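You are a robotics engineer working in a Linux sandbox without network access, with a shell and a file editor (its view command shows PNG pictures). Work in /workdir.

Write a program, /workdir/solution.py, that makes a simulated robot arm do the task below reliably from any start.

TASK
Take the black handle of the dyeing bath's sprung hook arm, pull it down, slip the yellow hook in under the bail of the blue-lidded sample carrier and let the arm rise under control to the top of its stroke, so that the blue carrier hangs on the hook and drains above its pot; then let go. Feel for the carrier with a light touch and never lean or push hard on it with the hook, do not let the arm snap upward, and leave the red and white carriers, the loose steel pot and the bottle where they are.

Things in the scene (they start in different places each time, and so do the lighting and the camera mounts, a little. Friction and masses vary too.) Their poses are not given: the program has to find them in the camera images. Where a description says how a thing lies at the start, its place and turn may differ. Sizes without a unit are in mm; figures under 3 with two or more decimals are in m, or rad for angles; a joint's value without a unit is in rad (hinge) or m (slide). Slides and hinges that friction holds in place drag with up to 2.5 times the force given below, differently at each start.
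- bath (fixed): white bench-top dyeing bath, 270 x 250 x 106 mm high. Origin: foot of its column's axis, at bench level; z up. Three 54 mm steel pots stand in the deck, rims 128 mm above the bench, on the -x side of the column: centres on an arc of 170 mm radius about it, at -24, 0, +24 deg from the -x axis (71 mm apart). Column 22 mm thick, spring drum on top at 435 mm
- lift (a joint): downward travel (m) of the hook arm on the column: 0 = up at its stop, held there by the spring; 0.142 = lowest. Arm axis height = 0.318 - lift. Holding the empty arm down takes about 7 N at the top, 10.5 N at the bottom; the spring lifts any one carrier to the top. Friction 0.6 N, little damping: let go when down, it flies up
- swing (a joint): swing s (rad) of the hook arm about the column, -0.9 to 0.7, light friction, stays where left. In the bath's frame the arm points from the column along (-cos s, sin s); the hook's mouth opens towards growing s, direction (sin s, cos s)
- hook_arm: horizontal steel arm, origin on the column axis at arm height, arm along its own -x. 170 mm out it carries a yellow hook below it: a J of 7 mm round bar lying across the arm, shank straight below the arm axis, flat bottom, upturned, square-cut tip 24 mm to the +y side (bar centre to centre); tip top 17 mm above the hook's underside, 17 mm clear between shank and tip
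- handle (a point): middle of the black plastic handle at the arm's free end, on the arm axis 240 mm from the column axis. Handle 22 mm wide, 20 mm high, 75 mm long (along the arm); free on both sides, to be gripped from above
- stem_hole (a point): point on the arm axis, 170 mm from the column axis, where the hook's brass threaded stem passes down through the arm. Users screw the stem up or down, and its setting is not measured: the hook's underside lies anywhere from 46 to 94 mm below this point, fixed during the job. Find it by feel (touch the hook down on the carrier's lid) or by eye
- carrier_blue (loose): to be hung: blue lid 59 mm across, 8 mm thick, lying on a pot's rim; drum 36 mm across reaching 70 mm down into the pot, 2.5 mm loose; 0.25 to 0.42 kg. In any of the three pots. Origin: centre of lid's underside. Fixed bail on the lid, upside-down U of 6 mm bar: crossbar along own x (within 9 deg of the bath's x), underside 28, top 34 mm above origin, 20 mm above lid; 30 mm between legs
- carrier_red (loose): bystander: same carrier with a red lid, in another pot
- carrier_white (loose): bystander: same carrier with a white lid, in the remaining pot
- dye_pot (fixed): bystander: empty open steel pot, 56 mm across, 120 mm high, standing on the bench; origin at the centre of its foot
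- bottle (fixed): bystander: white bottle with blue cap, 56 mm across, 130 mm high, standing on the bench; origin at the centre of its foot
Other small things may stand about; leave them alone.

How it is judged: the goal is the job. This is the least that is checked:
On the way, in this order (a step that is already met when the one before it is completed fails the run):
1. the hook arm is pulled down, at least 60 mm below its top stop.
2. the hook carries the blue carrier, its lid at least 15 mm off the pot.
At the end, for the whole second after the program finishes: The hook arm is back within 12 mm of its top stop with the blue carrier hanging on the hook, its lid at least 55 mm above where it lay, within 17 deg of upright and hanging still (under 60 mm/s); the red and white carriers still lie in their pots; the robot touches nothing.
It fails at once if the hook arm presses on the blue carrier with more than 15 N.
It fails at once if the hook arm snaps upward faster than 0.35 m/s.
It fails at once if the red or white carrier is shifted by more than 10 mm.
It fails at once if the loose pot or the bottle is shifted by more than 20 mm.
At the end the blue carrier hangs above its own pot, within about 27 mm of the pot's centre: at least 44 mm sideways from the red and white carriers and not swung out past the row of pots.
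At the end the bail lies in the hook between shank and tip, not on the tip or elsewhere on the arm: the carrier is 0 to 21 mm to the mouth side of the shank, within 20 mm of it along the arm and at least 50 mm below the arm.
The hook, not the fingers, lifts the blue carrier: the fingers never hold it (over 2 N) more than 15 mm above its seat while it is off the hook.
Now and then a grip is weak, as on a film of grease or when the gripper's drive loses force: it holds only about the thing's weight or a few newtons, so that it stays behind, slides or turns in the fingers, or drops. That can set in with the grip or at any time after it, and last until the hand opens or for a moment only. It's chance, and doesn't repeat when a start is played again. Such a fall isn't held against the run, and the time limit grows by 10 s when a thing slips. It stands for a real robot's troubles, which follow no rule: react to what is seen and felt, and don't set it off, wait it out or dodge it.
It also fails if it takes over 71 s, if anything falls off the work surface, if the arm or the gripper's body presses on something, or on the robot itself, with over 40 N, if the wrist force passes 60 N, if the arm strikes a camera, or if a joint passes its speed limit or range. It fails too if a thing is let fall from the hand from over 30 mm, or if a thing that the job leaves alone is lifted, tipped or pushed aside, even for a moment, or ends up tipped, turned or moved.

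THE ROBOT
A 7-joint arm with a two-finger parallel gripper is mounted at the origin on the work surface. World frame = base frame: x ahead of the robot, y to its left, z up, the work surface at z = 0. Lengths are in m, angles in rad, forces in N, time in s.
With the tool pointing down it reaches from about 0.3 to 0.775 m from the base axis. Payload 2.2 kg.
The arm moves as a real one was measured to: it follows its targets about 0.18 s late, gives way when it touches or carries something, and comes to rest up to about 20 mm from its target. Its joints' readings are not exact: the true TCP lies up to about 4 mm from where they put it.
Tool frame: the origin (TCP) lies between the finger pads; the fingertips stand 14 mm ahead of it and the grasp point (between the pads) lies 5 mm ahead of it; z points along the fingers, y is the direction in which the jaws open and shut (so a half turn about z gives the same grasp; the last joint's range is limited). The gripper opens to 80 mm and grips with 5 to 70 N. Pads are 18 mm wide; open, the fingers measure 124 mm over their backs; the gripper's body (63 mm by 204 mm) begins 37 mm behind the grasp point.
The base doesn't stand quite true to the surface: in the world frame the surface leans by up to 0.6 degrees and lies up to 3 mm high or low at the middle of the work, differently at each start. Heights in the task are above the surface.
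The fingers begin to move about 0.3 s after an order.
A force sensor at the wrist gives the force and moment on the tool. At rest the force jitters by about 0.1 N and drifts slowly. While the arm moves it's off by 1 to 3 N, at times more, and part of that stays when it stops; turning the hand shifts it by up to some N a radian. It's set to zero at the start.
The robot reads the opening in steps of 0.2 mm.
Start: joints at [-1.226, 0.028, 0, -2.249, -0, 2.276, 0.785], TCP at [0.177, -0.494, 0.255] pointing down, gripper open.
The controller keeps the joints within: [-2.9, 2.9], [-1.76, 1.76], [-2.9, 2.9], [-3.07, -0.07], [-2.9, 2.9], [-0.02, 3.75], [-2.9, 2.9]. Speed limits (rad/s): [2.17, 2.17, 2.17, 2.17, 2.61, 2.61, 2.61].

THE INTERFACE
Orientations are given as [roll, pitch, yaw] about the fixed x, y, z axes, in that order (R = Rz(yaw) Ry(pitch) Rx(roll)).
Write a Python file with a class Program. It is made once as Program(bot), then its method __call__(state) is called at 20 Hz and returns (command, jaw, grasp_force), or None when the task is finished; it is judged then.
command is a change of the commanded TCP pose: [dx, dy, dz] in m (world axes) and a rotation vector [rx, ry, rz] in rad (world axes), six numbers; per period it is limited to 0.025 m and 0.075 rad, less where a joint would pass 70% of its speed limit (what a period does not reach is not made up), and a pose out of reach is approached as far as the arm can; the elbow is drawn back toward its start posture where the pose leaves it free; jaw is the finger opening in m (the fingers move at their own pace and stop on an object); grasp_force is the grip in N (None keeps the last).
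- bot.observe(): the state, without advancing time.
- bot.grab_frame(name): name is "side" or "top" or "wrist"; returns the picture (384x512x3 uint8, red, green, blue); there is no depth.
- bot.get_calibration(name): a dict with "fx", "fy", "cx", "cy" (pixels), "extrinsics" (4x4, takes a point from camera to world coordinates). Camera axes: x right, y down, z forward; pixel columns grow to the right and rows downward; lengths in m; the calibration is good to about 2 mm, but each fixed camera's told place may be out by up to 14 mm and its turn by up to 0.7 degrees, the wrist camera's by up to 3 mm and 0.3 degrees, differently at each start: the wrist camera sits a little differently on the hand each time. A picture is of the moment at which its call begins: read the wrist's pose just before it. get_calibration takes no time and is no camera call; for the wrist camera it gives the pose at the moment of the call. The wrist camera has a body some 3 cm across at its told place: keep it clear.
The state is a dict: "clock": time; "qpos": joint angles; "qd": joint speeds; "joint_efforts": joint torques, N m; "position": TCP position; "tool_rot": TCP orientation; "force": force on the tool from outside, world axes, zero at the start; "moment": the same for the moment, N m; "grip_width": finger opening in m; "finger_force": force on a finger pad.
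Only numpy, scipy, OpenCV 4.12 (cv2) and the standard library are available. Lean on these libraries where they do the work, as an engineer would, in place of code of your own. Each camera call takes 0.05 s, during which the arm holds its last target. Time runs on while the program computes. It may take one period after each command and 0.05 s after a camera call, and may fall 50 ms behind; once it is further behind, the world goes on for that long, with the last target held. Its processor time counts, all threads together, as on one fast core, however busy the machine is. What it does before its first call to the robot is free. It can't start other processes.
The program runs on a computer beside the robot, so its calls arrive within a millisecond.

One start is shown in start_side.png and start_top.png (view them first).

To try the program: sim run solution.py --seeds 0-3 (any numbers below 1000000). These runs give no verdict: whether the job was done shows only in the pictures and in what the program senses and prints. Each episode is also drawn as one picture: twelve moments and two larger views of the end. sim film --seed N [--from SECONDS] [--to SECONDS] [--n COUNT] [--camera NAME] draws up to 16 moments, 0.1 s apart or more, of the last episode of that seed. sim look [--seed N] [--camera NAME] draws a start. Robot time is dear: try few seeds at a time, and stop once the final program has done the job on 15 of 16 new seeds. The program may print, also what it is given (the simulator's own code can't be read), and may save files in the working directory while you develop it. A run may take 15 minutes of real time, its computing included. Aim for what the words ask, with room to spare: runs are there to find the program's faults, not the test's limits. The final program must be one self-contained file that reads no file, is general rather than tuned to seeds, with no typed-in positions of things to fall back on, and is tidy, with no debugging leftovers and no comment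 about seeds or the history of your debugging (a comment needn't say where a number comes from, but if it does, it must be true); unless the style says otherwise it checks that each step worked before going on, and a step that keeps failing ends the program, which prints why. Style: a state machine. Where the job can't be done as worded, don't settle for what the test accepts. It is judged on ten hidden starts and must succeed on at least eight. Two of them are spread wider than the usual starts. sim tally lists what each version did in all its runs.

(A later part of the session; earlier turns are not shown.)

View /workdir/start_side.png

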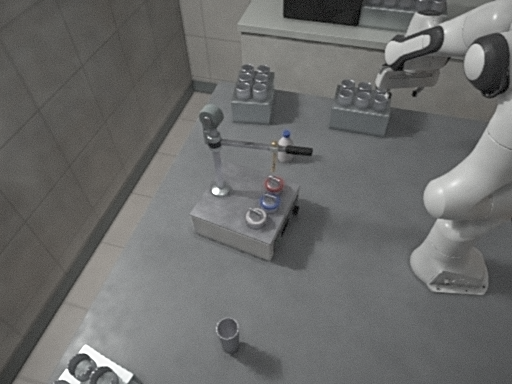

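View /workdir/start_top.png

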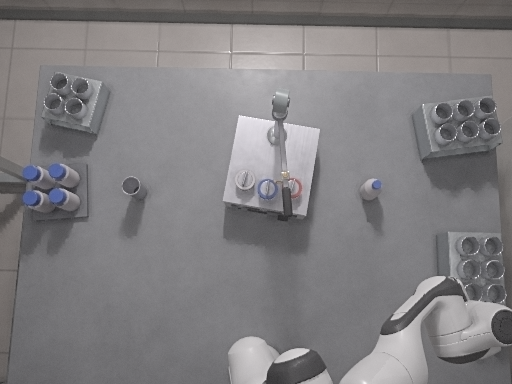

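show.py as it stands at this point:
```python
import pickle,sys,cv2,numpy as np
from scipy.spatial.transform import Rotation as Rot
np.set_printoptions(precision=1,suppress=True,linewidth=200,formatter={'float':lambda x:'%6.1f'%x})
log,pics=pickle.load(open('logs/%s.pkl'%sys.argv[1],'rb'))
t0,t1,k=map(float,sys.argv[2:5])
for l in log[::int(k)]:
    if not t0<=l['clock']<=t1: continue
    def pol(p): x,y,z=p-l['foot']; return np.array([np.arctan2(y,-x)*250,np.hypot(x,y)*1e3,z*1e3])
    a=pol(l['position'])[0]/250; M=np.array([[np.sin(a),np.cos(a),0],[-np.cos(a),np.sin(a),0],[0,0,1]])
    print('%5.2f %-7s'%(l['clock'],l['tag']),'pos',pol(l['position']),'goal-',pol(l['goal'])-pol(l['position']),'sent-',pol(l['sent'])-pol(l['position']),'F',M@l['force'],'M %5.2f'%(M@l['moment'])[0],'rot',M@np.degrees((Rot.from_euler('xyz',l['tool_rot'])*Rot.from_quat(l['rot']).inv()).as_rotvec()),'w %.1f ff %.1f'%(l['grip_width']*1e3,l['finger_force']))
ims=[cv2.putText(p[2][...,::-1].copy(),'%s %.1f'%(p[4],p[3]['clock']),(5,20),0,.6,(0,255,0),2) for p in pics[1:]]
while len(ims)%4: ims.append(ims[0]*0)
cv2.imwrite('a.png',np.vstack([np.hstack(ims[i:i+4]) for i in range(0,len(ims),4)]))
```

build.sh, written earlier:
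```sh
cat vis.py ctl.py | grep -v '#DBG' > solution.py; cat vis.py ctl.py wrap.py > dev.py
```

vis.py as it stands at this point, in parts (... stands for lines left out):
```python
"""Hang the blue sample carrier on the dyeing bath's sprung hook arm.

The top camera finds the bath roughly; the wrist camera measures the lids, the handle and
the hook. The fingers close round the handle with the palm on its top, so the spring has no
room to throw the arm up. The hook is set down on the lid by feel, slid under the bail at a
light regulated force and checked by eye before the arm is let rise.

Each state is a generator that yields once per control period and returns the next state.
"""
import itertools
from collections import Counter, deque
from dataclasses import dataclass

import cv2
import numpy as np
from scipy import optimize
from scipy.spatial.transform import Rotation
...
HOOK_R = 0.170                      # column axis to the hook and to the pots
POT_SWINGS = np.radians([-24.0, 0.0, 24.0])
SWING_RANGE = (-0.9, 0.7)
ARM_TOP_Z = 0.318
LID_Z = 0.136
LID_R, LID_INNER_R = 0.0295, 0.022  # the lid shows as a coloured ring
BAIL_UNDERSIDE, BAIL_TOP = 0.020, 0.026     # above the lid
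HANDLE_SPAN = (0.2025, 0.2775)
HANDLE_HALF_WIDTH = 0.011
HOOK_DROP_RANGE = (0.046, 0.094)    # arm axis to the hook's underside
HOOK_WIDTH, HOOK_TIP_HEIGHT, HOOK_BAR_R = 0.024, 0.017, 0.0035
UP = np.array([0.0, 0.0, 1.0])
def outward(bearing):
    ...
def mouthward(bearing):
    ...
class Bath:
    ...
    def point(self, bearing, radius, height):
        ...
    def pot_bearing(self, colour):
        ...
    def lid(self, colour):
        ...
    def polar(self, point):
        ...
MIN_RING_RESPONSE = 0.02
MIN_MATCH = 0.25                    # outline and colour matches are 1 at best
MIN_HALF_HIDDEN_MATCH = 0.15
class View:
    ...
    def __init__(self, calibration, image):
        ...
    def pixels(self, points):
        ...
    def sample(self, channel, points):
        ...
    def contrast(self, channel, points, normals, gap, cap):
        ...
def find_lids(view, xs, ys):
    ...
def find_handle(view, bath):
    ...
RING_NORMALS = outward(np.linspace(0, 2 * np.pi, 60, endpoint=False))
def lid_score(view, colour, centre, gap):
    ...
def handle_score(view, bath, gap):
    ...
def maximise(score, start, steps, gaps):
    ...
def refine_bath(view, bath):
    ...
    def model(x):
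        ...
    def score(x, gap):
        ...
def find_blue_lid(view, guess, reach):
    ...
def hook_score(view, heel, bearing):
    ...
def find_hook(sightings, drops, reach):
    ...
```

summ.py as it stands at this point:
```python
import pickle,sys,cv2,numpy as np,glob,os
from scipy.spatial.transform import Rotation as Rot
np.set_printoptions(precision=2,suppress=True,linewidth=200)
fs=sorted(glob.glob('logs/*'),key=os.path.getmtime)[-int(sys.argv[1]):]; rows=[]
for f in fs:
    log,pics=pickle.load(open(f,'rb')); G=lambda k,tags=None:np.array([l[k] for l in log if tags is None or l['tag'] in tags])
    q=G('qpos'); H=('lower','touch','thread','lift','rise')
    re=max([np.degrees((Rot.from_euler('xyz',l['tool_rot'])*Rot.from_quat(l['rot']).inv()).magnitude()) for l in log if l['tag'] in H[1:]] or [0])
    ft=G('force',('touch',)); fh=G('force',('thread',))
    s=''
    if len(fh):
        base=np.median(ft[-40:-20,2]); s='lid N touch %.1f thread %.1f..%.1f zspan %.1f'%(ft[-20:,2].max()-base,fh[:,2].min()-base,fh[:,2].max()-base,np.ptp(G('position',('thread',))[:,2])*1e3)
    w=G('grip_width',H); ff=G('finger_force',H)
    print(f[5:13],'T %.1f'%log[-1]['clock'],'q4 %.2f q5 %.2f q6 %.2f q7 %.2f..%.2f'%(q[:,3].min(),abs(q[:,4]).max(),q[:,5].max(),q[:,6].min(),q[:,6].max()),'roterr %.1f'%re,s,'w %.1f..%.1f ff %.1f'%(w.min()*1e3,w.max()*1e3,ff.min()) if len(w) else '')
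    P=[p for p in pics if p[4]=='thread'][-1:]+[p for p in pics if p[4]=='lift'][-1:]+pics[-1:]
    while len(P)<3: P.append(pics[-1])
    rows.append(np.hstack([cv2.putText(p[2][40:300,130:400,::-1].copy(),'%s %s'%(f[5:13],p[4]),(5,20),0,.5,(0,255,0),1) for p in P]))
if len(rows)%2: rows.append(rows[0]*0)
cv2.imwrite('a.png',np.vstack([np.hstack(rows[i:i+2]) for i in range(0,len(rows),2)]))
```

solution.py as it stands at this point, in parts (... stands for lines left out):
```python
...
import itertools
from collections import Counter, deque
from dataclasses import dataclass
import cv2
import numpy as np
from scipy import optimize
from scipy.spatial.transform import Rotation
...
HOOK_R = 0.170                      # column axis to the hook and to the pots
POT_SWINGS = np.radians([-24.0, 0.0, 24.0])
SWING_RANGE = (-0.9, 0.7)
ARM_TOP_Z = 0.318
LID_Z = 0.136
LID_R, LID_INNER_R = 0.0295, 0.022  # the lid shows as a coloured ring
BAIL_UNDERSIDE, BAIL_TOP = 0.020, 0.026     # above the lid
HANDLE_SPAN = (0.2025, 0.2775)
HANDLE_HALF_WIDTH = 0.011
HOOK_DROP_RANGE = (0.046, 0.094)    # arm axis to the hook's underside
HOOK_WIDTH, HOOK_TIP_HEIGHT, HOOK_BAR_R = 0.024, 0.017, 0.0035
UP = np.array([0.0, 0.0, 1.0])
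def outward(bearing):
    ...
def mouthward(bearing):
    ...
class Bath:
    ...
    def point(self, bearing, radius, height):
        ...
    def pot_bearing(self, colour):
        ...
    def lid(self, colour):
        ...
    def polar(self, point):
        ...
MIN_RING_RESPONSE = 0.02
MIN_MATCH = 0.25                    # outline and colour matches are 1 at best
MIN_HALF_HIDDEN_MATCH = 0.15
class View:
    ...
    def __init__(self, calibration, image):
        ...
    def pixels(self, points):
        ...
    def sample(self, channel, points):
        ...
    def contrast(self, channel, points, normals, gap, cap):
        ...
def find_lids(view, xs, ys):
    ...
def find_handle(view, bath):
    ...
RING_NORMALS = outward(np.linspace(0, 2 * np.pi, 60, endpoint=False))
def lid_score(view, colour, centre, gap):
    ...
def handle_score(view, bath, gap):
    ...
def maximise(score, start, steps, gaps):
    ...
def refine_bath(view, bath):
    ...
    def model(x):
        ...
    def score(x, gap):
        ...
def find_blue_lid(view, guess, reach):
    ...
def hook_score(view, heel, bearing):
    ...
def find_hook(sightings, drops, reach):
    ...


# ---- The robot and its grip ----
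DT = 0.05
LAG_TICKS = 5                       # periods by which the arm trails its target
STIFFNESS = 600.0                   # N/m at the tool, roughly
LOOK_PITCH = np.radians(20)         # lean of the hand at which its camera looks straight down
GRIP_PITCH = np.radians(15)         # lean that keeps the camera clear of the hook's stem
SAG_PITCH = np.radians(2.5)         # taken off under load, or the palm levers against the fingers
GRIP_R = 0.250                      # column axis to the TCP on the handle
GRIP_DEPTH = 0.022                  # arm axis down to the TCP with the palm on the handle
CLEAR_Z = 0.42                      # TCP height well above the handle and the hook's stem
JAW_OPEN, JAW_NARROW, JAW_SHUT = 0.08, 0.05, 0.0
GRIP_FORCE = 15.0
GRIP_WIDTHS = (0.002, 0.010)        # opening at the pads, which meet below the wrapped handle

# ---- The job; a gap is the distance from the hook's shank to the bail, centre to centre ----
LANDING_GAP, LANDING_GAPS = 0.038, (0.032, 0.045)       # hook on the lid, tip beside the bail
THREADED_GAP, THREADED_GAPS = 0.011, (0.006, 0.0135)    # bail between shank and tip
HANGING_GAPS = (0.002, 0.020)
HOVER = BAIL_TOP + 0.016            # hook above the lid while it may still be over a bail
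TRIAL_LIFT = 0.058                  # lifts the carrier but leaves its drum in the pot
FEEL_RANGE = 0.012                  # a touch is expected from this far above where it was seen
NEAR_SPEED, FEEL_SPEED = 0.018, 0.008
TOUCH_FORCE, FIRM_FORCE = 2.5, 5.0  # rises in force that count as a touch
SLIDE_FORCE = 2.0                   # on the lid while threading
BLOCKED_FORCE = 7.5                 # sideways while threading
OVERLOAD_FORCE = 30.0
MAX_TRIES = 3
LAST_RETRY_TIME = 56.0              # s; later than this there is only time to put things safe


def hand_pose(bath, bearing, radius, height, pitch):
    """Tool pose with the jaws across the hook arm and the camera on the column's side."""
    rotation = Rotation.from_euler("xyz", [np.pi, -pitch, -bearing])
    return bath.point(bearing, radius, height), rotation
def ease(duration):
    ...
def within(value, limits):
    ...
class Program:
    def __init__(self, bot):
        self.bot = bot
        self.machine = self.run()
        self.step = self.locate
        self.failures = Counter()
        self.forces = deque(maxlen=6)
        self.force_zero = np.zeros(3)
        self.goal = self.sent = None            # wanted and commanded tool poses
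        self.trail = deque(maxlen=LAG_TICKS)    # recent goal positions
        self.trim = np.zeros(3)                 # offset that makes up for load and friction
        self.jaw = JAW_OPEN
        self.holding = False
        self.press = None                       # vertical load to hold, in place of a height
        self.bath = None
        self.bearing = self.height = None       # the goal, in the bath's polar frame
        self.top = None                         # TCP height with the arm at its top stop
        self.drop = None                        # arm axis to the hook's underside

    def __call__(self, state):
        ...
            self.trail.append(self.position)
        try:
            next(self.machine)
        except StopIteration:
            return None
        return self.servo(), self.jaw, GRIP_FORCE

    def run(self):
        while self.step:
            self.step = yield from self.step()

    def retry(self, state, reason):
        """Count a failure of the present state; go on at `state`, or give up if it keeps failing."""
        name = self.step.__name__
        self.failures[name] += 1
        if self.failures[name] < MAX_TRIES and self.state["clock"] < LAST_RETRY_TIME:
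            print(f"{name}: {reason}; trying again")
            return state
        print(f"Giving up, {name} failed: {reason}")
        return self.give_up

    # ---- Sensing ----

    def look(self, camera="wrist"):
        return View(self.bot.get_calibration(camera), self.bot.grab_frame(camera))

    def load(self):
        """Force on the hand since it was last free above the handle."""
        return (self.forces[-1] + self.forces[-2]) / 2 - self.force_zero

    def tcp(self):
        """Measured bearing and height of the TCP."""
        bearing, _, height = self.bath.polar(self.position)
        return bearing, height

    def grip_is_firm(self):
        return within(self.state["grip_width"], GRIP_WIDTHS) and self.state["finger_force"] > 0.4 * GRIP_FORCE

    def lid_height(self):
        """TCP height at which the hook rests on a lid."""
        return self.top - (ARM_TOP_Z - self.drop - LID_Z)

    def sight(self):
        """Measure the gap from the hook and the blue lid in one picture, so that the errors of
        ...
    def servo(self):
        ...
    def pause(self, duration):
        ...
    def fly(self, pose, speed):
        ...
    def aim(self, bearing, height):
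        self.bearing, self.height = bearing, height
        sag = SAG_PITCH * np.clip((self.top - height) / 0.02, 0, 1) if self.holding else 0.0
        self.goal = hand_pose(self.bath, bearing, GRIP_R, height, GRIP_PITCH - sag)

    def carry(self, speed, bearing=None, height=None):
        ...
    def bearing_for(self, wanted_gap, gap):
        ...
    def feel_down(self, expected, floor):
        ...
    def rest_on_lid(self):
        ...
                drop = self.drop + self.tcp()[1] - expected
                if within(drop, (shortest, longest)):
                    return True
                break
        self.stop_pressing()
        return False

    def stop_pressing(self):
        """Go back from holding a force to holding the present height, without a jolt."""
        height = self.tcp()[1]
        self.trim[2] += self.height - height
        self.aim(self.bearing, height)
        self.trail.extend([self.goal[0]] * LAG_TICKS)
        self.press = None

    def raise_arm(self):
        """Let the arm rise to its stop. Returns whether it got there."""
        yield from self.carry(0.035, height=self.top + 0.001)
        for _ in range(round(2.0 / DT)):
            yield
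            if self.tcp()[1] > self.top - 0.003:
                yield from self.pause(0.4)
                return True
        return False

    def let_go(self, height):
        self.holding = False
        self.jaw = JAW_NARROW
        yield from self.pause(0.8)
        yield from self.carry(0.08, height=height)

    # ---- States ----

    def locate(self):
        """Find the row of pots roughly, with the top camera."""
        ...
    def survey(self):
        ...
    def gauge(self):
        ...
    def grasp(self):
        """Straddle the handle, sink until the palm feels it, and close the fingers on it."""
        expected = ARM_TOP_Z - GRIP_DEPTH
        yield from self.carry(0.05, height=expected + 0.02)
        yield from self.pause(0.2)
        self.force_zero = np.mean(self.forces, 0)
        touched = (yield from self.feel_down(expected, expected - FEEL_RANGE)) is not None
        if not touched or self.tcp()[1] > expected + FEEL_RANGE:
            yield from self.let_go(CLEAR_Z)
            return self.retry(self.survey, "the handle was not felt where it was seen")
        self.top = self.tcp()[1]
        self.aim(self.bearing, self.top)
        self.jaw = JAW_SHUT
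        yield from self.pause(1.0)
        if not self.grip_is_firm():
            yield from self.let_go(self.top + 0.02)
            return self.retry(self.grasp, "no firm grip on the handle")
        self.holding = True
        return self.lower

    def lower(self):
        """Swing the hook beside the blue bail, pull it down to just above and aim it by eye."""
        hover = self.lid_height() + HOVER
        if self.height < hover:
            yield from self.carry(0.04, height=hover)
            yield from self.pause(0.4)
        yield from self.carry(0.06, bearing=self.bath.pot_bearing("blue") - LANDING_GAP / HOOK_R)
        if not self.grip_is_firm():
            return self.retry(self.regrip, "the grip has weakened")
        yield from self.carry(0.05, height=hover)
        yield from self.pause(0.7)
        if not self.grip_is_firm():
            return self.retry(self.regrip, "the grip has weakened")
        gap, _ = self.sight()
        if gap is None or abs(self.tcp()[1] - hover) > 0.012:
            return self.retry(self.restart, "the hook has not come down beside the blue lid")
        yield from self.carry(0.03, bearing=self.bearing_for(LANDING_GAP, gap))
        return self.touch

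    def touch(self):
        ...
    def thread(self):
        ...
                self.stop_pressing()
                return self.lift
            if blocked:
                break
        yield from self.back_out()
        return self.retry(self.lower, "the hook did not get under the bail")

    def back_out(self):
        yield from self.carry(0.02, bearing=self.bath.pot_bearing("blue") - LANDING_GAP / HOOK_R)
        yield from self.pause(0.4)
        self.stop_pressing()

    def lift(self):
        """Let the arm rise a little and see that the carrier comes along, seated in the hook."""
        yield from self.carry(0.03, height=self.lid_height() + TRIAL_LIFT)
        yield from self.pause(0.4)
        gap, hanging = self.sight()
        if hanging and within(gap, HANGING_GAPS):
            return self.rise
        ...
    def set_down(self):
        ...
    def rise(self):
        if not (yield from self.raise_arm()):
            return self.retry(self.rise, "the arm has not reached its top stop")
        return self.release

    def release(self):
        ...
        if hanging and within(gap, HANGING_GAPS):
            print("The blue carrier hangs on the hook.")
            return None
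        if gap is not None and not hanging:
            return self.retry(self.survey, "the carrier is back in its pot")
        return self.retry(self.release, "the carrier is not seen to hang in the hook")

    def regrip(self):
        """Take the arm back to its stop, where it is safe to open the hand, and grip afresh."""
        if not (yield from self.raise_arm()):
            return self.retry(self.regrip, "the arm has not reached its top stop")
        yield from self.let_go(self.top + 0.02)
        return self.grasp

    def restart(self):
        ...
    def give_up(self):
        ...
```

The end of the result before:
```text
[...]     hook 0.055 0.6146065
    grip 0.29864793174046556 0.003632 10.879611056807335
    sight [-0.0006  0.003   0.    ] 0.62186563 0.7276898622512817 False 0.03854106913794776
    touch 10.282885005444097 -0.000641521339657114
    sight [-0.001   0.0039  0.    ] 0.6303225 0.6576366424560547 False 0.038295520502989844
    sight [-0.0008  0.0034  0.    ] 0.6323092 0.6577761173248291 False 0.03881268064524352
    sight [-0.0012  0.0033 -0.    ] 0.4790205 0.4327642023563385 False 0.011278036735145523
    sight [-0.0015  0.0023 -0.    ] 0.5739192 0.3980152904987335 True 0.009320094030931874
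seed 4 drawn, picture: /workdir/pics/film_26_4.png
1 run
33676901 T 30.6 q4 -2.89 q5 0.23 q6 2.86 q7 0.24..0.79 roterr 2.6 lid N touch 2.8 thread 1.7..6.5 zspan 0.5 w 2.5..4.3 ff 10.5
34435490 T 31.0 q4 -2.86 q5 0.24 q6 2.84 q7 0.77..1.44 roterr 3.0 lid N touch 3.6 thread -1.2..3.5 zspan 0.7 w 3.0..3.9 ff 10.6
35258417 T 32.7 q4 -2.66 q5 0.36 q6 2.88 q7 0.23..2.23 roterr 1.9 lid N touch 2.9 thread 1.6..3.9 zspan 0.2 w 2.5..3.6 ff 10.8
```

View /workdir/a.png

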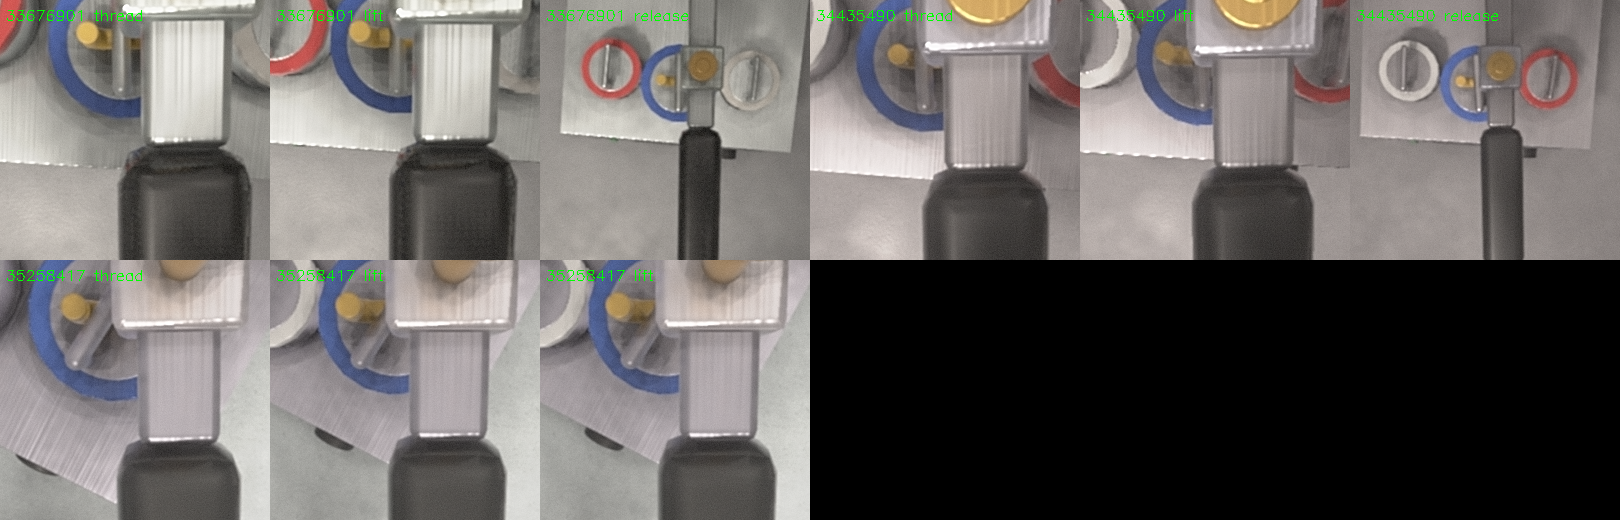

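```bash
cd /workdir; python3 show.py 35258417 11 34 6 | cut -c1-24,25-40,92-190; echo;  python3 show.py 33676901 10 30 8 | cut -c1-24,25-40,92-190
```

```text
11.04 grasp   pos [ 176.3  250.2  301.7]  -1.3] F [   0.4   -0.9    0.5] M  0.33 rot [   0.3    0.9    0.8] w 49.9 ff 0.0
11.34 grasp   pos [ 176.5  250.1  300.3]  -3.0] F [   0.1   -0.7    1.4] M  0.33 rot [   0.3    0.8    0.8] w 49.9 ff 0.0
11.64 grasp   pos [ 176.7  250.1  299.2]  -5.8] F [   0.2   -0.9    2.3] M  0.31 rot [   0.3    0.7    0.8] w 49.9 ff 0.0
11.94 grasp   pos [ 176.8  250.2  298.3]  -3.2] F [   0.0   -1.1    3.9] M  0.28 rot [   0.2    0.5    0.8] w 49.9 ff 0.0
12.24 grasp   pos [ 176.8  250.2  298.3]  -1.6] F [   0.2   -0.8    3.6] M  0.31 rot [   0.2    0.5    0.8] w 39.3 ff 0.0
12.54 grasp   pos [ 176.8  250.1  298.3]  -1.5] F [   0.1   -0.8    3.6] M  0.32 rot [   0.2    0.5    0.8] w 9.3 ff 0.0
12.84 lower   pos [ 176.8  250.1  298.3]  -1.4] F [  -0.1   -0.6    4.0] M  0.29 rot [   0.1    0.5    0.7] w 3.6 ff 10.9
13.14 lower   pos [ 176.8  250.1  298.3]  -1.2] F [  -0.0   -0.5    4.0] M  0.31 rot [   0.1    0.5   -0.5] w 3.6 ff 11.0
13.44 lower   pos [ 175.6  250.1  298.0]  -0.5] F [   1.8   -0.9    4.5] M  0.21 rot [   0.1    0.2   -2.8] w 3.6 ff 10.9
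13.74 lower   pos [ 163.0  250.0  298.3]  -0.6] F [   1.1   -1.6    3.5] M  0.22 rot [  -0.0    0.0   -3.9] w 3.6 ff 11.7
14.04 lower   pos [ 145.3  249.7  298.3]  -0.4] F [   2.3   -1.5    3.7] M  0.28 rot [  -0.1    0.1   -4.3] w 3.6 ff 12.5
14.34 lower   pos [ 124.4  249.3  298.1]  -0.1] F [   0.9   -0.9    2.8] M  0.52 rot [  -0.3    0.3   -4.7] w 3.6 ff 13.7
14.64 lower   pos [ 100.3  248.8  298.0]   0.4] F [   1.8   -1.5    3.2] M  0.67 rot [  -0.5    0.6   -4.8] w 3.6 ff 15.3
14.94 lower   pos [  74.9  248.3  298.2]   0.4] F [   1.5   -1.9    2.3] M  0.62 rot [  -0.4    0.7   -4.9] w 3.6 ff 15.3
15.24 lower   pos [  48.6  247.7  298.3]   0.4] F [   0.9   -3.0    2.7] M  0.54 rot [  -0.2    0.8   -4.8] w 3.6 ff 15.3
15.54 lower   pos [  22.2  247.0  298.4]   0.4] F [   0.6   -2.8    2.7] M  0.49 rot [   0.0    0.9   -4.7] w 3.6 ff 15.0
15.84 lower   pos [  -3.1  246.3  298.5]   0.4] F [   1.0   -2.6    2.6] M  0.43 rot [   0.2    0.9   -4.4] w 3.6 ff 14.8
16.14 lower   pos [ -26.8  245.6  298.5]   0.5] F [   0.7   -3.1    2.8] M  0.42 rot [   0.4    0.8   -4.0] w 3.6 ff 14.6
16.44 lower   pos [ -47.7  245.0  298.5]   0.5] F [   0.3   -8.2    2.3] M -0.21 rot [   0.3    0.7   -3.4] w 3.6 ff 16.5
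16.74 lower   pos [ -64.0  244.4  298.7]   0.2] F [  -0.6  -10.6    0.6] M -0.23 rot [  -0.1    0.5   -2.8] w 3.6 ff 20.5
17.04 lower   pos [ -78.2  243.9  298.0]   1.4] F [  -0.2   -7.3    2.1] M  0.43 rot [  -0.2    0.4   -1.9] w 3.6 ff 20.8
17.34 lower   pos [ -87.7  243.5  297.4]   2.7] F [  -0.2   -4.1    2.7] M  0.97 rot [  -0.3    0.4   -0.8] w 3.6 ff 21.2
17.64 lower   pos [ -91.9  243.4  297.4]  -0.8] F [  -0.4   -2.3    2.7] M  1.17 rot [  -0.7    0.4    0.0] w 3.6 ff 20.3
17.94 lower   pos [ -92.2  243.5  295.9] -14.4] F [  -0.2   -0.4    6.1] M  0.95 rot [  -2.1    0.4   -0.0] w 3.6 ff 16.0
18.24 lower   pos [ -92.6  243.8  287.8] -28.0] F [  -1.9   -1.1    8.0] M  0.44 rot [  -1.4    0.3   -0.2] w 3.4 ff 11.4
18.54 lower   pos [ -95.7  243.6  268.6] -31.2] F [  -1.3    2.6    9.1] M  1.09 rot [  -0.4    0.0   -0.3] w 2.5 ff 11.1
18.84 lower   pos [ -95.1  243.6  247.0] -29.2] F [  -2.0    0.8    8.8] M  0.81 rot [  -0.5    0.2   -0.3] w 2.5 ff 11.4
19.14 lower   pos [ -94.2  243.7  229.3] -24.4] F [  -2.4    0.1    9.5] M  0.72 rot [  -0.6    0.2   -0.4] w 2.5 ff 11.5
19.44 lower   pos [ -93.6  243.7  218.4] -17.0] F [  -2.2    0.4    9.5] M  0.66 rot [  -0.6    0.2   -0.4] w 2.5 ff 11.7
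19.74 lower   pos [ -93.2  243.7  216.5] -16.1] F [  -2.2   -0.3    9.8] M  0.63 rot [  -0.7    0.2   -0.5] w 2.5 ff 11.7
20.04 lower   pos [ -92.7  243.7  216.2] -16.9] F [  -2.3   -0.9    9.7] M  0.56 rot [  -0.7    0.2   -0.6] w 2.5 ff 12.0
20.39 touch   pos [ -92.7  243.7  215.2] -19.1] F [  -2.1   -0.9    9.9] M  0.57 rot [  -0.7    0.2   -0.6] w 2.5 ff 12.0
20.69 touch   pos [ -92.6  243.7  211.6] -21.6] F [  -2.3   -0.8   10.1] M  0.58 rot [  -0.8    0.2   -0.6] w 2.5 ff 12.2
20.99 touch   pos [ -92.5  243.7  205.2] -20.6] F [  -2.1   -0.6   10.1] M  0.57 rot [  -0.8    0.2   -0.6] w 2.5 ff 12.0
21.29 touch   pos [ -92.5  243.7  200.0] -21.1] F [  -2.3   -0.6   10.7] M  0.53 rot [  -0.8    0.2   -0.6] w 2.5 ff 12.1
21.59 touch   pos [ -92.4  243.7  194.5] -21.4] F [  -1.9   -0.6   10.9] M  0.53 rot [  -0.9    0.2   -0.6] w 2.5 ff 12.1
21.89 touch   pos [ -92.3  243.7  188.9] -21.3] F [  -2.0   -0.7   10.7] M  0.53 rot [  -0.9    0.2   -0.6] w 2.5 ff 12.0
22.19 touch   pos [ -92.3  243.7  183.7] -19.3] F [  -2.0   -1.1   10.6] M  0.53 rot [  -0.9    0.2   -0.5] w 2.5 ff 11.9
22.49 touch   pos [ -92.3  243.7  180.8] -18.7] F [  -1.8   -0.7   10.8] M  0.53 rot [  -0.8    0.2   -0.5] w 2.5 ff 11.8
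22.79 touch   pos [ -92.2  243.7  178.7] -19.3] F [  -1.8   -0.7   10.8] M  0.52 rot [  -0.9    0.2   -0.5] w 2.5 ff 11.8
23.09 touch   pos [ -92.2  243.7  176.1] -19.2] F [  -2.1   -0.7   11.0] M  0.51 rot [  -0.9    0.2   -0.5] w 2.5 ff 11.8
23.39 touch   pos [ -92.2  243.7  173.7] -19.2] F [  -2.2   -0.6   11.0] M  0.51 rot [  -0.9    0.2   -0.5] w 2.5 ff 11.8
23.69 touch   pos [ -92.2  243.7  171.3] -19.4] F [  -2.1   -0.6   10.9] M  0.49 rot [  -0.9    0.2   -0.5] w 2.5 ff 11.8
23.99 touch   pos [ -92.3  243.6  171.0] -18.7] F [  -1.5    0.3   13.5] M  0.63 rot [  -1.0    0.2   -0.5] w 2.5 ff 12.1
24.29 thread  pos [ -92.3  243.6  171.0] -18.0] F [  -1.5    0.1   13.6] M  0.59 rot [  -1.0    0.2   -0.5] w 2.5 ff 12.1
24.69 thread  pos [ -92.3  243.6  171.0] -17.2] F [  -1.4   -0.1   13.7] M  0.56 rot [  -1.0    0.2   -0.2] w 2.5 ff 12.2
24.99 thread  pos [ -92.2  243.6  170.9] -16.1] F [  -2.1    0.2   14.2] M  0.60 rot [  -1.1    0.3    0.3] w 2.5 ff 12.3
25.29 thread  pos [ -91.9  243.6  170.8] -14.6] F [  -3.2    0.2   14.7] M  0.63 rot [  -1.2    0.4    1.2] w 2.5 ff 12.5
25.59 thread  pos [ -88.4  243.6  170.9] -13.8] F [  -3.4   -1.0   13.6] M  0.58 rot [  -1.3    0.2    1.4] w 2.5 ff 12.9
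25.89 thread  pos [ -83.2  243.9  170.9] -13.2] F [  -3.7   -1.2   13.8] M  0.55 rot [  -1.3    0.0    1.3] w 2.5 ff 13.0
26.19 thread  pos [ -77.8  244.1  170.9] -12.9] F [  -3.4   -1.1   12.7] M  0.50 rot [  -1.2    0.0    1.3] w 2.5 ff 12.4
26.49 thread  pos [ -71.7  244.4  170.9] -13.0] F [  -3.0    0.0   12.7] M  0.50 rot [  -1.2    0.0    1.2] w 2.5 ff 12.3
26.79 thread  pos [ -66.1  244.7  170.9] -12.8] F [  -3.1   -0.6   13.0] M  0.47 rot [  -1.2    0.0    1.1] w 2.5 ff 12.2
27.09 thread  pos [ -61.0  244.9  170.9] -12.7] F [  -3.1   -0.8   13.0] M  0.42 rot [  -1.2   -0.0    0.9] w 2.5 ff 12.1
27.39 thread  pos [ -56.8  245.1  170.9] -12.5] F [  -3.1   -1.0   12.9] M  0.42 rot [  -1.2   -0.0    0.8] w 2.5 ff 11.9
27.69 thread  pos [ -53.7  245.3  170.9] -12.6] F [  -3.3   -0.7   12.8] M  0.40 rot [  -1.2   -0.1    0.6] w 2.5 ff 11.8
27.99 thread  pos [ -51.7  245.3  170.9] -12.6] F [  -3.3   -0.6   12.6] M  0.39 rot [  -1.2   -0.1    0.3] w 2.5 ff 11.9
28.29 thread  pos [ -51.3  245.4  170.9] -12.8] F [  -3.3   -0.9   12.5] M  0.37 rot [  -1.2   -0.1    0.2] w 2.5 ff 11.9
28.64 lift    pos [ -51.2  245.4  170.9] -12.0] F [  -3.5   -0.8   12.7] M  0.38 rot [  -1.2   -0.1    0.2] w 2.5 ff 12.0
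28.94 lift    pos [ -50.7  245.4  171.2]  -5.9] F [  -3.1   -1.4   10.8] M  0.38 rot [  -1.2   -0.1    0.2] w 2.5 ff 12.5
29.24 lift    pos [ -50.3  245.2  174.0]   4.2] F [  -3.1   -1.5    8.3] M  0.65 rot [  -1.5   -0.0    0.3] w 2.5 ff 14.5
29.54 lift    pos [ -49.5  245.4  186.0]   5.2] F [  -2.7   -6.7    5.2] M  0.09 rot [  -1.7   -0.1    0.3] w 2.5 ff 17.7
29.84 lift    pos [ -48.9  245.5  193.8]  12.2] F [  -3.4   -4.2    4.5] M  0.32 rot [  -1.4   -0.1    0.2] w 2.5 ff 16.2
30.14 lift    pos [ -49.3  245.5  206.5]  12.1] F [  -2.6   -2.6    4.3] M  0.45 rot [  -1.1   -0.2    0.3] w 2.5 ff 15.4
30.44 lift    pos [ -49.6  245.4  218.2]   8.9] F [  -2.4   -2.5    3.8] M  0.57 rot [  -1.1   -0.2    0.4] w 2.5 ff 15.2
30.74 lift    pos [ -49.9  245.4  225.0]   4.9] F [  -1.6   -2.0    4.2] M  0.63 rot [  -1.0   -0.3    0.4] w 2.5 ff 15.0
31.04 lift    pos [ -50.0  245.4  226.6]   4.3] F [  -1.5   -1.4    3.6] M  0.65 rot [  -1.0   -0.3    0.4] w 2.5 ff 14.8
31.39 rise    pos [ -50.3  245.3  227.2]   8.0] F [  -1.6   -1.1    3.6] M  0.70 rot [  -0.9   -0.3    0.4] w 2.5 ff 14.6
31.69 rise    pos [ -50.6  245.3  232.1]  13.2] F [  -1.7   -0.9    3.7] M  0.73 rot [  -0.8   -0.3    0.5] w 2.5 ff 14.3
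31.99 rise    pos [ -51.0  245.3  242.8]  15.8] F [  -2.3   -1.3    3.6] M  0.73 rot [  -0.7   -0.3    0.5] w 2.5 ff 14.4
32.29 rise    pos [ -51.1  245.2  256.1]  17.3] F [  -2.1   -1.2    2.5] M  0.75 rot [  -0.7   -0.3    0.5] w 2.5 ff 14.5
32.59 rise    pos [ -51.3  245.2  270.4]  17.1] F [  -2.1   -0.6    2.7] M  0.77 rot [  -0.1   -0.4    0.5] w 2.5 ff 14.6

10.32 grasp   pos [ -26.8  250.5  303.0]  -3.3] F [  -0.0    1.3   -0.5] M  0.40 rot [   0.4   -0.1   -0.8] w 49.9 ff 0.0
10.72 grasp   pos [ -27.1  250.5  299.6]  -3.2] F [  -0.0    1.5   -0.5] M  0.39 rot [   0.4   -0.1   -0.8] w 49.9 ff 0.0
11.12 grasp   pos [ -27.4  250.5  296.8]  -3.7] F [   0.2    1.8    0.3] M  0.41 rot [   0.4    0.0   -0.8] w 49.9 ff 0.0
11.53 grasp   pos [ -27.7  250.4  295.4]  -7.4] F [   0.9    2.0    2.0] M  0.40 rot [   0.2    0.2   -0.9] w 49.9 ff 0.0
11.93 grasp   pos [ -27.9  250.3  294.9]  -2.8] F [   0.7    2.4    2.8] M  0.44 rot [   0.1    0.3   -0.9] w 47.9 ff 0.0
12.32 grasp   pos [ -27.6  250.2  294.9]  -2.6] F [   0.7    2.4    2.6] M  0.44 rot [   0.2    0.3   -0.9] w 9.3 ff 0.7
12.72 lower   pos [ -27.3  250.1  294.9]  -2.4] F [   0.4    4.3    2.9] M  0.73 rot [   0.2    0.3    0.7] w 4.3 ff 10.9
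13.12 lower   pos [ -16.7  250.3  293.8]  -1.8] F [  -1.2    4.2    3.8] M  0.77 rot [   0.2    0.2    1.4] w 3.9 ff 11.5
13.53 lower   pos [ -10.9  250.8  293.5] -22.3] F [  -1.2   -0.5    4.3] M -0.20 rot [  -2.1    0.3    0.8] w 3.9 ff 11.6
13.93 lower   pos [ -10.6  250.6  276.6] -34.7] F [   0.8    1.3    8.7] M  0.02 rot [  -1.7    0.5    0.6] w 3.2 ff 10.5
14.32 lower   pos [ -10.2  250.4  247.0] -29.3] F [   0.2    2.2    9.5] M  0.11 rot [  -1.3    0.9    0.5] w 3.0 ff 10.6
14.72 lower   pos [  -9.9  250.2  228.5] -17.8] F [  -0.8    2.1    8.4] M  0.16 rot [  -1.1    1.0    0.1] w 2.7 ff 10.7
15.12 lower   pos [  -9.9  250.2  226.5] -16.9] F [   0.1    1.9    9.2] M  0.07 rot [  -1.1    0.9    0.1] w 2.7 ff 10.7
15.57 lower   pos [  -9.8  250.2  225.9] -17.4] F [   0.1    1.4    9.2] M  0.04 rot [  -1.2    0.9    1.1] w 2.7 ff 11.0
15.97 touch   pos [  -7.5  250.2  224.6] -20.8] F [  -0.8    1.2    8.8] M  0.04 rot [  -1.4    0.9    1.2] w 2.7 ff 11.5
16.38 touch   pos [  -5.6  250.1  217.8] -22.0] F [  -0.6    1.0    8.7] M  0.13 rot [  -1.5    0.9    0.9] w 2.7 ff 11.6
16.77 touch   pos [  -4.5  250.1  210.0] -21.3] F [  -0.8    2.0    9.2] M  0.18 rot [  -1.4    0.8    0.7] w 2.7 ff 11.3
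17.18 touch   pos [  -3.4  250.1  202.9] -21.6] F [  -0.9    2.1    9.3] M  0.16 rot [  -1.5    0.8    0.5] w 2.7 ff 11.2
17.57 touch   pos [  -2.6  250.1  195.7] -20.2] F [  -0.4    1.9    9.4] M  0.14 rot [  -1.5    0.7    0.2] w 2.7 ff 11.1
17.98 touch   pos [  -2.5  250.1  191.2] -18.9] F [  -0.3    1.8    9.3] M  0.11 rot [  -1.4    0.7   -0.0] w 2.7 ff 10.8
18.38 touch   pos [  -2.6  250.0  190.9] -19.4] F [   0.4    2.6   11.9] M  0.22 rot [  -1.6    0.6   -0.2] w 2.7 ff 11.5
18.88 thread  pos [  -2.6  250.0  190.9] -18.8] F [   0.8    1.8   11.7] M  0.10 rot [  -1.6    0.6   -0.2] w 2.7 ff 11.6
19.27 thread  pos [  -2.6  250.0  190.9] -18.3] F [   0.9    1.7   11.8] M  0.08 rot [  -1.6    0.6    0.4] w 2.7 ff 11.6
19.68 thread  pos [  -2.5  250.0  190.9] -17.5] F [   0.4    2.0   12.3] M  0.13 rot [  -1.6    0.6    1.4] w 2.7 ff 11.6
20.07 thread  pos [   1.8  250.1  190.5] -13.8] F [  -1.7    3.3   13.6] M  0.28 rot [  -1.7    0.4    1.8] w 2.5 ff 11.0
20.48 thread  pos [  11.4  250.5  190.6] -13.0] F [  -1.7    2.6   12.2] M  0.16 rot [  -1.7   -0.0    1.6] w 2.5 ff 11.4
20.88 thread  pos [  18.9  250.8  190.6] -13.0] F [  -1.9    2.0   11.5] M  0.14 rot [  -1.7   -0.3    1.5] w 2.5 ff 11.8
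21.27 thread  pos [  25.4  251.1  190.6] -12.9] F [  -1.6    1.2   11.5] M  0.06 rot [  -1.7   -0.4    1.4] w 2.5 ff 11.8
21.68 thread  pos [  30.6  251.4  190.6] -12.8] F [  -1.4    1.7   11.6] M  0.09 rot [  -1.6   -0.4    1.2] w 2.5 ff 11.7
22.07 thread  pos [  34.3  251.6  190.6] -12.8] F [  -1.2    1.6   11.3] M  0.08 rot [  -1.6   -0.5    0.9] w 2.5 ff 11.7
22.48 thread  pos [  35.6  251.6  190.6] -12.8] F [  -1.5    1.5   11.3] M  0.08 rot [  -1.6   -0.5    0.7] w 2.5 ff 11.7
22.93 lift    pos [  35.6  251.6  190.6] -12.1] F [  -1.4    1.4   11.2] M  0.07 rot [  -1.6   -0.5    0.7] w 2.5 ff 11.7
23.32 lift    pos [  35.7  251.6  191.3]  -2.6] F [  -1.0    1.1    8.7] M  0.22 rot [  -1.7   -0.5    0.7] w 2.5 ff 12.9
23.73 lift    pos [  36.2  251.7  201.6]   4.7] F [  -0.8   -2.2    7.6] M -0.19 rot [  -2.1   -0.4    0.8] w 2.5 ff 15.8
24.12 lift    pos [  36.4  252.0  213.6]  12.0] F [  -1.0   -0.2    3.5] M  0.03 rot [  -1.5   -0.5    0.8] w 2.5 ff 15.0
24.52 lift    pos [  36.3  252.1  230.7]  11.0] F [  -1.6   -0.1    2.7] M  0.20 rot [  -1.3   -0.4    0.8] w 2.5 ff 14.3
24.93 lift    pos [  36.3  252.2  243.2]   6.0] F [  -1.2    0.3    2.9] M  0.32 rot [  -1.2   -0.3    0.8] w 2.5 ff 14.0
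25.32 lift    pos [  35.8  252.1  246.5]   4.2] F [  -0.2    1.0    2.8] M  0.35 rot [  -1.1   -0.2    0.8] w 2.5 ff 13.6
25.77 rise    pos [  35.1  252.1  248.4]  11.1] F [   0.2    1.2    2.6] M  0.38 rot [  -0.9   -0.1    0.8] w 2.5 ff 13.0
26.18 rise    pos [  34.7  252.2  261.2]  16.2] F [   0.1    2.3    2.2] M  0.42 rot [  -0.8   -0.1    0.8] w 2.5 ff 12.6
26.57 rise    pos [  34.7  252.1  279.2]  15.2] F [  -0.7    1.3    1.8] M  0.59 rot [   0.5   -0.1    0.8] w 2.5 ff 15.3
26.98 rise    pos [  34.7  251.9  291.9]  10.1] F [  -0.5   -1.5    0.3] M  0.76 rot [   0.0    0.0    0.8] w 2.7 ff 22.0
27.38 rise    pos [  34.8  251.9  293.0]  11.6] F [  -1.1   -0.6   -1.0] M  0.98 rot [   0.2    0.0    0.8] w 2.7 ff 22.1
27.77 release pos [  34.9  251.9  293.6]  12.7] F [  -1.1    4.1    0.3] M  1.02 rot [   0.3    0.0    0.7] w 4.8 ff 2.3
28.18 release pos [  36.2  249.1  297.7]   6.5] F [  -0.3    1.0   -0.6] M  0.41 rot [  -0.1   -0.2    0.8] w 43.4 ff 0.0
28.57 release pos [  35.7  248.9  298.4]  22.2] F [  -0.4    1.0   -0.8] M  0.41 rot [  -0.2   -0.2    0.8] w 49.9 ff 0.0
28.98 release pos [  35.8  248.4  325.4]  33.3] F [  -0.7    1.4   -0.6] M  0.41 rot [  -0.2   -0.2    0.8] w 49.9 ff 0.0
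29.38 release pos [  35.9  249.2  366.5]  32.4] F [  -0.3    1.0   -0.9] M  0.40 rot [  -0.4   -0.2    0.9] w 49.9 ff 0.0
29.77 release pos [  35.8  249.1  403.7]  21.7] F [  -0.6    1.6    0.1] M  0.40 rot [  -0.5   -0.2    0.9] w 49.9 ff 0.0
```

```bash
cd /workdir; python3 - <<'E'
s=open('vis.py').read()
i=s.index("The top camera finds"); j=s.index("Each state is")
s=s[:i]+'''The top camera finds the bath roughly; the wrist camera measures the lids, the handle and
the hook. The handle is gripped deep between the pads, so that if it slips it runs only a short
way before the palm stops it; the arm is then taken back up and gripped afresh. The hook is set
down on the lid by feel, slid under the bail at a light regulated force and checked by eye
before the arm is let rise.

'''+s[j:]
open('vis.py','w').write(s)
s=open('ctl.py').read()
def rep(a,b):
    global s
    assert a in s,a
    s=s.replace(a,b)
def between(a,b,new):
    global s
    i=s.index(a); j=s.index(b,i); s=s[:i]+new+s[j:]
between("GRIP_PITCH = ","\n# ---- The job",'''GRIP_PITCH = np.radians(18)         # keeps the camera off the stem and the wrist from straightening
GRIP_R = 0.236                      # column axis to the TCP on the handle
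PALM_DEPTH = 0.021                  # arm axis down to the TCP with the palm on the handle
PALM_GAP = 0.011                    # lift from there that puts the pads on the handle's sides
CLEAR_Z = 0.42                      # TCP height well above the handle and the hook's stem
JAW_OPEN, JAW_NARROW = 0.08, 0.045
JAW_SHUT = 0.010                    # any less and the fingers would wedge a slipped handle on the palm
GRIP_FORCE = 60.0
''')
rep("OVERLOAD_FORCE = 30.0","STOP_FORCE = 4.0                    # pull that shows the arm to be at its top stop\nOVERLOAD_FORCE = 30.0")
rep("LAST_RETRY_TIME = 56.0","LAST_RETRY_TIME = 60.0")
rep('''        sag = SAG_PITCH * np.clip((self.top - height) / 0.02, 0, 1) if self.holding else 0.0
''','')
rep("GRIP_PITCH - sag","GRIP_PITCH")
rep("        self.holding = False\n        self.press = None ","        self.holding = False\n        self.slipped = False                    # the handle has left the pads and lies on the palm\n        self.press = None ")
between("    def run(self)","    def retry",'''    def run(self):
        while self.step:
            self.step = yield from self.watch(self.step())

    def watch(self, state):
        """Run a state, breaking it off if the grip fails before the carrier is on its way up."""
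        while True:
            try:
                next(state)
            except StopIteration as finished:
                return finished.value
            yield
            if not self.holding or self.grip_is_firm():
                continue
            if not self.slipped and not self.pads_on_handle():
                print(f"{self.step.__name__}: the handle has slipped from the pads")
                self.slipped = True
                self.top -= PALM_GAP
            if self.step in (self.lower, self.touch):
                return self.retry(self.regrip, "the grip has failed")
            if self.step == self.thread:
                return self.retry(self.unthread, "the grip has failed")

''')
between("    def grip_is_firm","    def lid_height",'''    def pads_on_handle(self):
        return abs(self.state["grip_width"] - 2 * HANDLE_HALF_WIDTH) < 0.004

    def grip_is_firm(self):
        return self.pads_on_handle() and self.state["finger_force"] > GRIP_FORCE / 3

''')
between("    def raise_arm","    def let_go",'''    def raise_arm(self):
        """Let the arm rise to its stop. Returns whether it got there."""
        if self.press is not None:
            self.stop_pressing()
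        for _ in itertools.chain(self.carry(0.035, height=self.top + 0.001), self.pause(2.0)):
            yield
            height = self.tcp()[1]
            pulling = self.load()[2] < -STOP_FORCE and height > self.top - 2 * PALM_GAP
            if pulling or height > self.top - 0.002:
                self.aim(self.bearing, height)
                yield from self.pause(0.4)
                return True
        return False

''')
rep("        self.holding = False\n        self.jaw = JAW_NARROW","        self.holding = self.slipped = False\n        self.jaw = JAW_NARROW")
rep('"""Straddle the handle, sink until the palm feels it, and close the fingers on it."""','"""Straddle the handle, find its height with the palm, back off and grip it."""')
rep("GRIP_DEPTH","PALM_DEPTH")
between("        self.top = self.tcp()[1]\n        self.aim","        print(\"grip\"",'''        self.top = self.tcp()[1] + PALM_GAP
        self.aim(self.bearing, self.tcp()[1])
        yield from self.carry(0.03, height=self.top)
        yield from self.pause(0.6)
        self.jaw = JAW_SHUT
        yield from self.pause(0.9)
        print("backoff", self.tcp()[1] - self.top); self.look() #DBG
        self.top = self.tcp()[1]
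''')
rep('''        if not self.grip_is_firm():
            return self.retry(self.regrip, "the grip has weakened")
''','')
rep('''        if not self.grip_is_firm():
            self.stop_pressing()
            return self.retry(self.regrip, "the grip has weakened")
''','')
between("    def back_out","    def lift",'')
rep("    def stop_pressing(self)",'''    def back_out(self):
        """Slide the hook back over the lid to where it landed."""
        yield from self.carry(0.02, bearing=self.bath.pot_bearing("blue") - LANDING_GAPS[1] / HOOK_R)
        yield from self.pause(0.4)
        self.stop_pressing()

    def stop_pressing(self)''')
rep("Slide the hook back over the lid to where it landed.","Slide the hook back over the lid until it is well clear of the bail.")
rep("    def regrip(self)",'''    def unthread(self):
        """The grip failed with the hook near the bail: sink back onto the lid and draw it out."""
        self.aim(self.tcp()[0], self.height)
        for _ in range(round(5.0 / DT)):
            yield
            if self.tcp()[1] < self.lid_height() + 0.003 and self.load()[2] > self.press - 0.5:
                break
        yield from self.back_out()
        return self.regrip

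    def regrip(self)''')
rep('''        if not (yield from self.raise_arm()):
            return self.retry(self.rise,''','''        """Let the arm and the carrier rise to the top of the stroke."""
        if not (yield from self.raise_arm()):
            return self.retry(self.rise,''')
rep("        return self.release\n\n    def release","        print('top', self.tcp()[1] - self.top, self.load()); self.look() #DBG\n        return self.release\n\n    def release")
open('ctl.py','w').write(s)
E
sed -i 's/250/236/g' show.py; sed -i 's/40:300,130:400/30:290,130:400/' summ.py
sh build.sh; for s in 145 4 159; do sim run dev.py --seeds $s | grep -v gauge; done; python3 summ.py 3
```

View /workdir/a.png

```text
seed 145: ran (32.82 s, 0.62 s of it while the program computed)
  peaks (forces smoothed over 0.04 s; joint_speed as a share of its limit): {'wrist_N': 18.02, 'joint_speed': 0.43}
  printed:
    log 37434741
    survey [(np.float64(0.4875275492668152), ('white', 'blue', 'red')), (np.float64(0.4836236834526062), ('blue', 'red', 'white'))]
    hook 0.068 0.5630871
    backoff -0.0021161957972770096
    grip 0.30560859675510066 0.021110999999999998 59.95765194296837
    sight [-0.0001  0.0015 -0.    ] 0.6219126 0.7452642917633057 False 0.041457167809932534
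    touch 9.633600968424592 0.00891854981713916
    sight [-0.     0.002 -0.   ] 0.60409456 0.7597960829734802 False 0.03805176130410774
    sight [0.001 0.003 0.   ] 0.6204212 0.7576332688331604 False 0.037076205740502854
    sight [0.     0.0035 0.    ] 0.52513856 0.42981764674186707 False 0.011178637617396125
    sight [-0.0002  0.0021  0.    ] 0.5892896 0.4186796247959137 True 0.011325097285030755
    top -0.0017876487628871174 [ 3.0358 -1.6424 -0.7234]
    sight [-0.0024 -0.0027  0.    ] 0.5116634 0.39053407311439514 True 0.01098751322138661
    The blue carrier hangs on the hook.
seed 145 drawn, picture: /workdir/pics/film_27_145.png
1 run
seed 4: ran (39.82 s, 0.27 s of it while the program computed)
  peaks (forces smoothed over 0.04 s; joint_speed as a share of its limit): {'wrist_N': 15.54, 'joint_speed': 0.43}
  printed:
    log 38171434
    survey [(np.float64(0.5747478008270264), ('blue', 'white', 'red'))]
    hook 0.056 0.5271791
    backoff -0.0023630812450400884
    grip 0.308451310922819 0.020884 59.84603054006584
    sight [-0.0006  0.003   0.    ] 0.6783075 0.7019638419151306 False 0.0395111625142345
    touch 10.535593224380086 -0.003065680710390317
    sight [-0.0005  0.0041  0.    ] 0.68191785 0.7469716668128967 False 0.03827735317385548
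    sight [-0.0008  0.0034  0.    ] 0.6816024 0.7471064329147339 False 0.03880410396401859
    sight [-0.0017  0.0032 -0.    ] 0.483392 0.43603071570396423 False 0.011813599819729537
    sight [-0.0016  0.0027 -0.    ] 0.55049646 0.40799131989479065 True 0.01059237023781526
    top -0.0018360024933208874 [ 2.0823 -0.4825 -1.4424]
    sight [-0.0009 -0.0032  0.    ] 0.4819863 0.3707433342933655 True 0.011796718605671946
    The blue carrier hangs on the hook.
seed 4 drawn, picture: /workdir/pics/film_28_4.png
1 run
seed 159: ran (54.78 s, 0.53 s of it while the program computed)
  peaks (forces smoothed over 0.04 s; joint_speed as a share of its limit): {'wrist_N': 15.58, 'joint_speed': 0.45}
  printed:
    log 39072918
    survey [(np.float64(0.5729104280471802), ('white', 'blue', 'red')), (np.float64(0.4764189124107361), ('blue', 'red', 'white'))]
    hook 0.076 0.3075292
    backoff -0.002425525151765362
    grip 0.3033006881346981 0.020884 59.93709497881355
    sight [-0.0017  0.0034 -0.    ] 0.53348726 0.6334636807441711 False 0.03724395326357215
    lower: the hook has not come down beside the blue lid; trying again
    survey [(np.float64(0.5023953914642334), ('white', 'blue', 'red')), (np.float64(0.4547432065010071), ('blue', 'red', 'white'))]
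    hook 0.075 0.5609761
    backoff -0.0021394136601225466
    grip 0.3041406547041192 0.021110999999999998 59.87968146800995
    sight [-0.0002  0.0035 -0.    ] 0.5424141 0.680968165397644 False 0.03910160072792271
    touch 10.39854154350579 0.0037633674695855546
    sight [0.0003 0.0045 0.    ] 0.52501786 0.6947625279426575 False 0.03780941863781004
    sight [0.0007 0.0055 0.    ] 0.5275966 0.6951088309288025 False 0.036831776199172786
    sight [-0.0005  0.0056  0.    ] 0.4766153 0.3944132626056671 False 0.011187719595508605
    sight [-0.0006  0.0041  0.    ] 0.52674276 0.39395835995674133 True 0.011788720429966242
    top -0.001761349694986536 [ 2.5502 -1.5211 -0.4176]
    sight [-0.001  -0.0004  0.    ] 0.4475242 0.41534435749053955 True 0.011545361314091993
    The blue carrier hangs on the hook.
seed 159 drawn, picture: /workdir/pics/film_29_159.png
1 run
37434741 T 31.5 q4 -2.90 q5 0.30 q6 2.98 q7 0.23..0.79 roterr 3.2 lid N touch 2.9 thread 1.4..7.7 zspan 0.5 w 21.1..21.1 ff 59.8
38171434 T 38.5 q4 -2.66 q5 0.49 q6 3.01 q7 0.01..2.23 roterr 3.4 lid N touch 3.9 thread 1.4..4.4 zspan 0.2 w 20.7..20.9 ff 59.6
39072918 T 53.4 q4 -2.90 q5 0.30 q6 2.99 q7 0.46..1.85 roterr 3.0 lid N touch 3.4 thread 1.5..5.6 zspan 0.3 w 20.9..21.1 ff 59.5
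```

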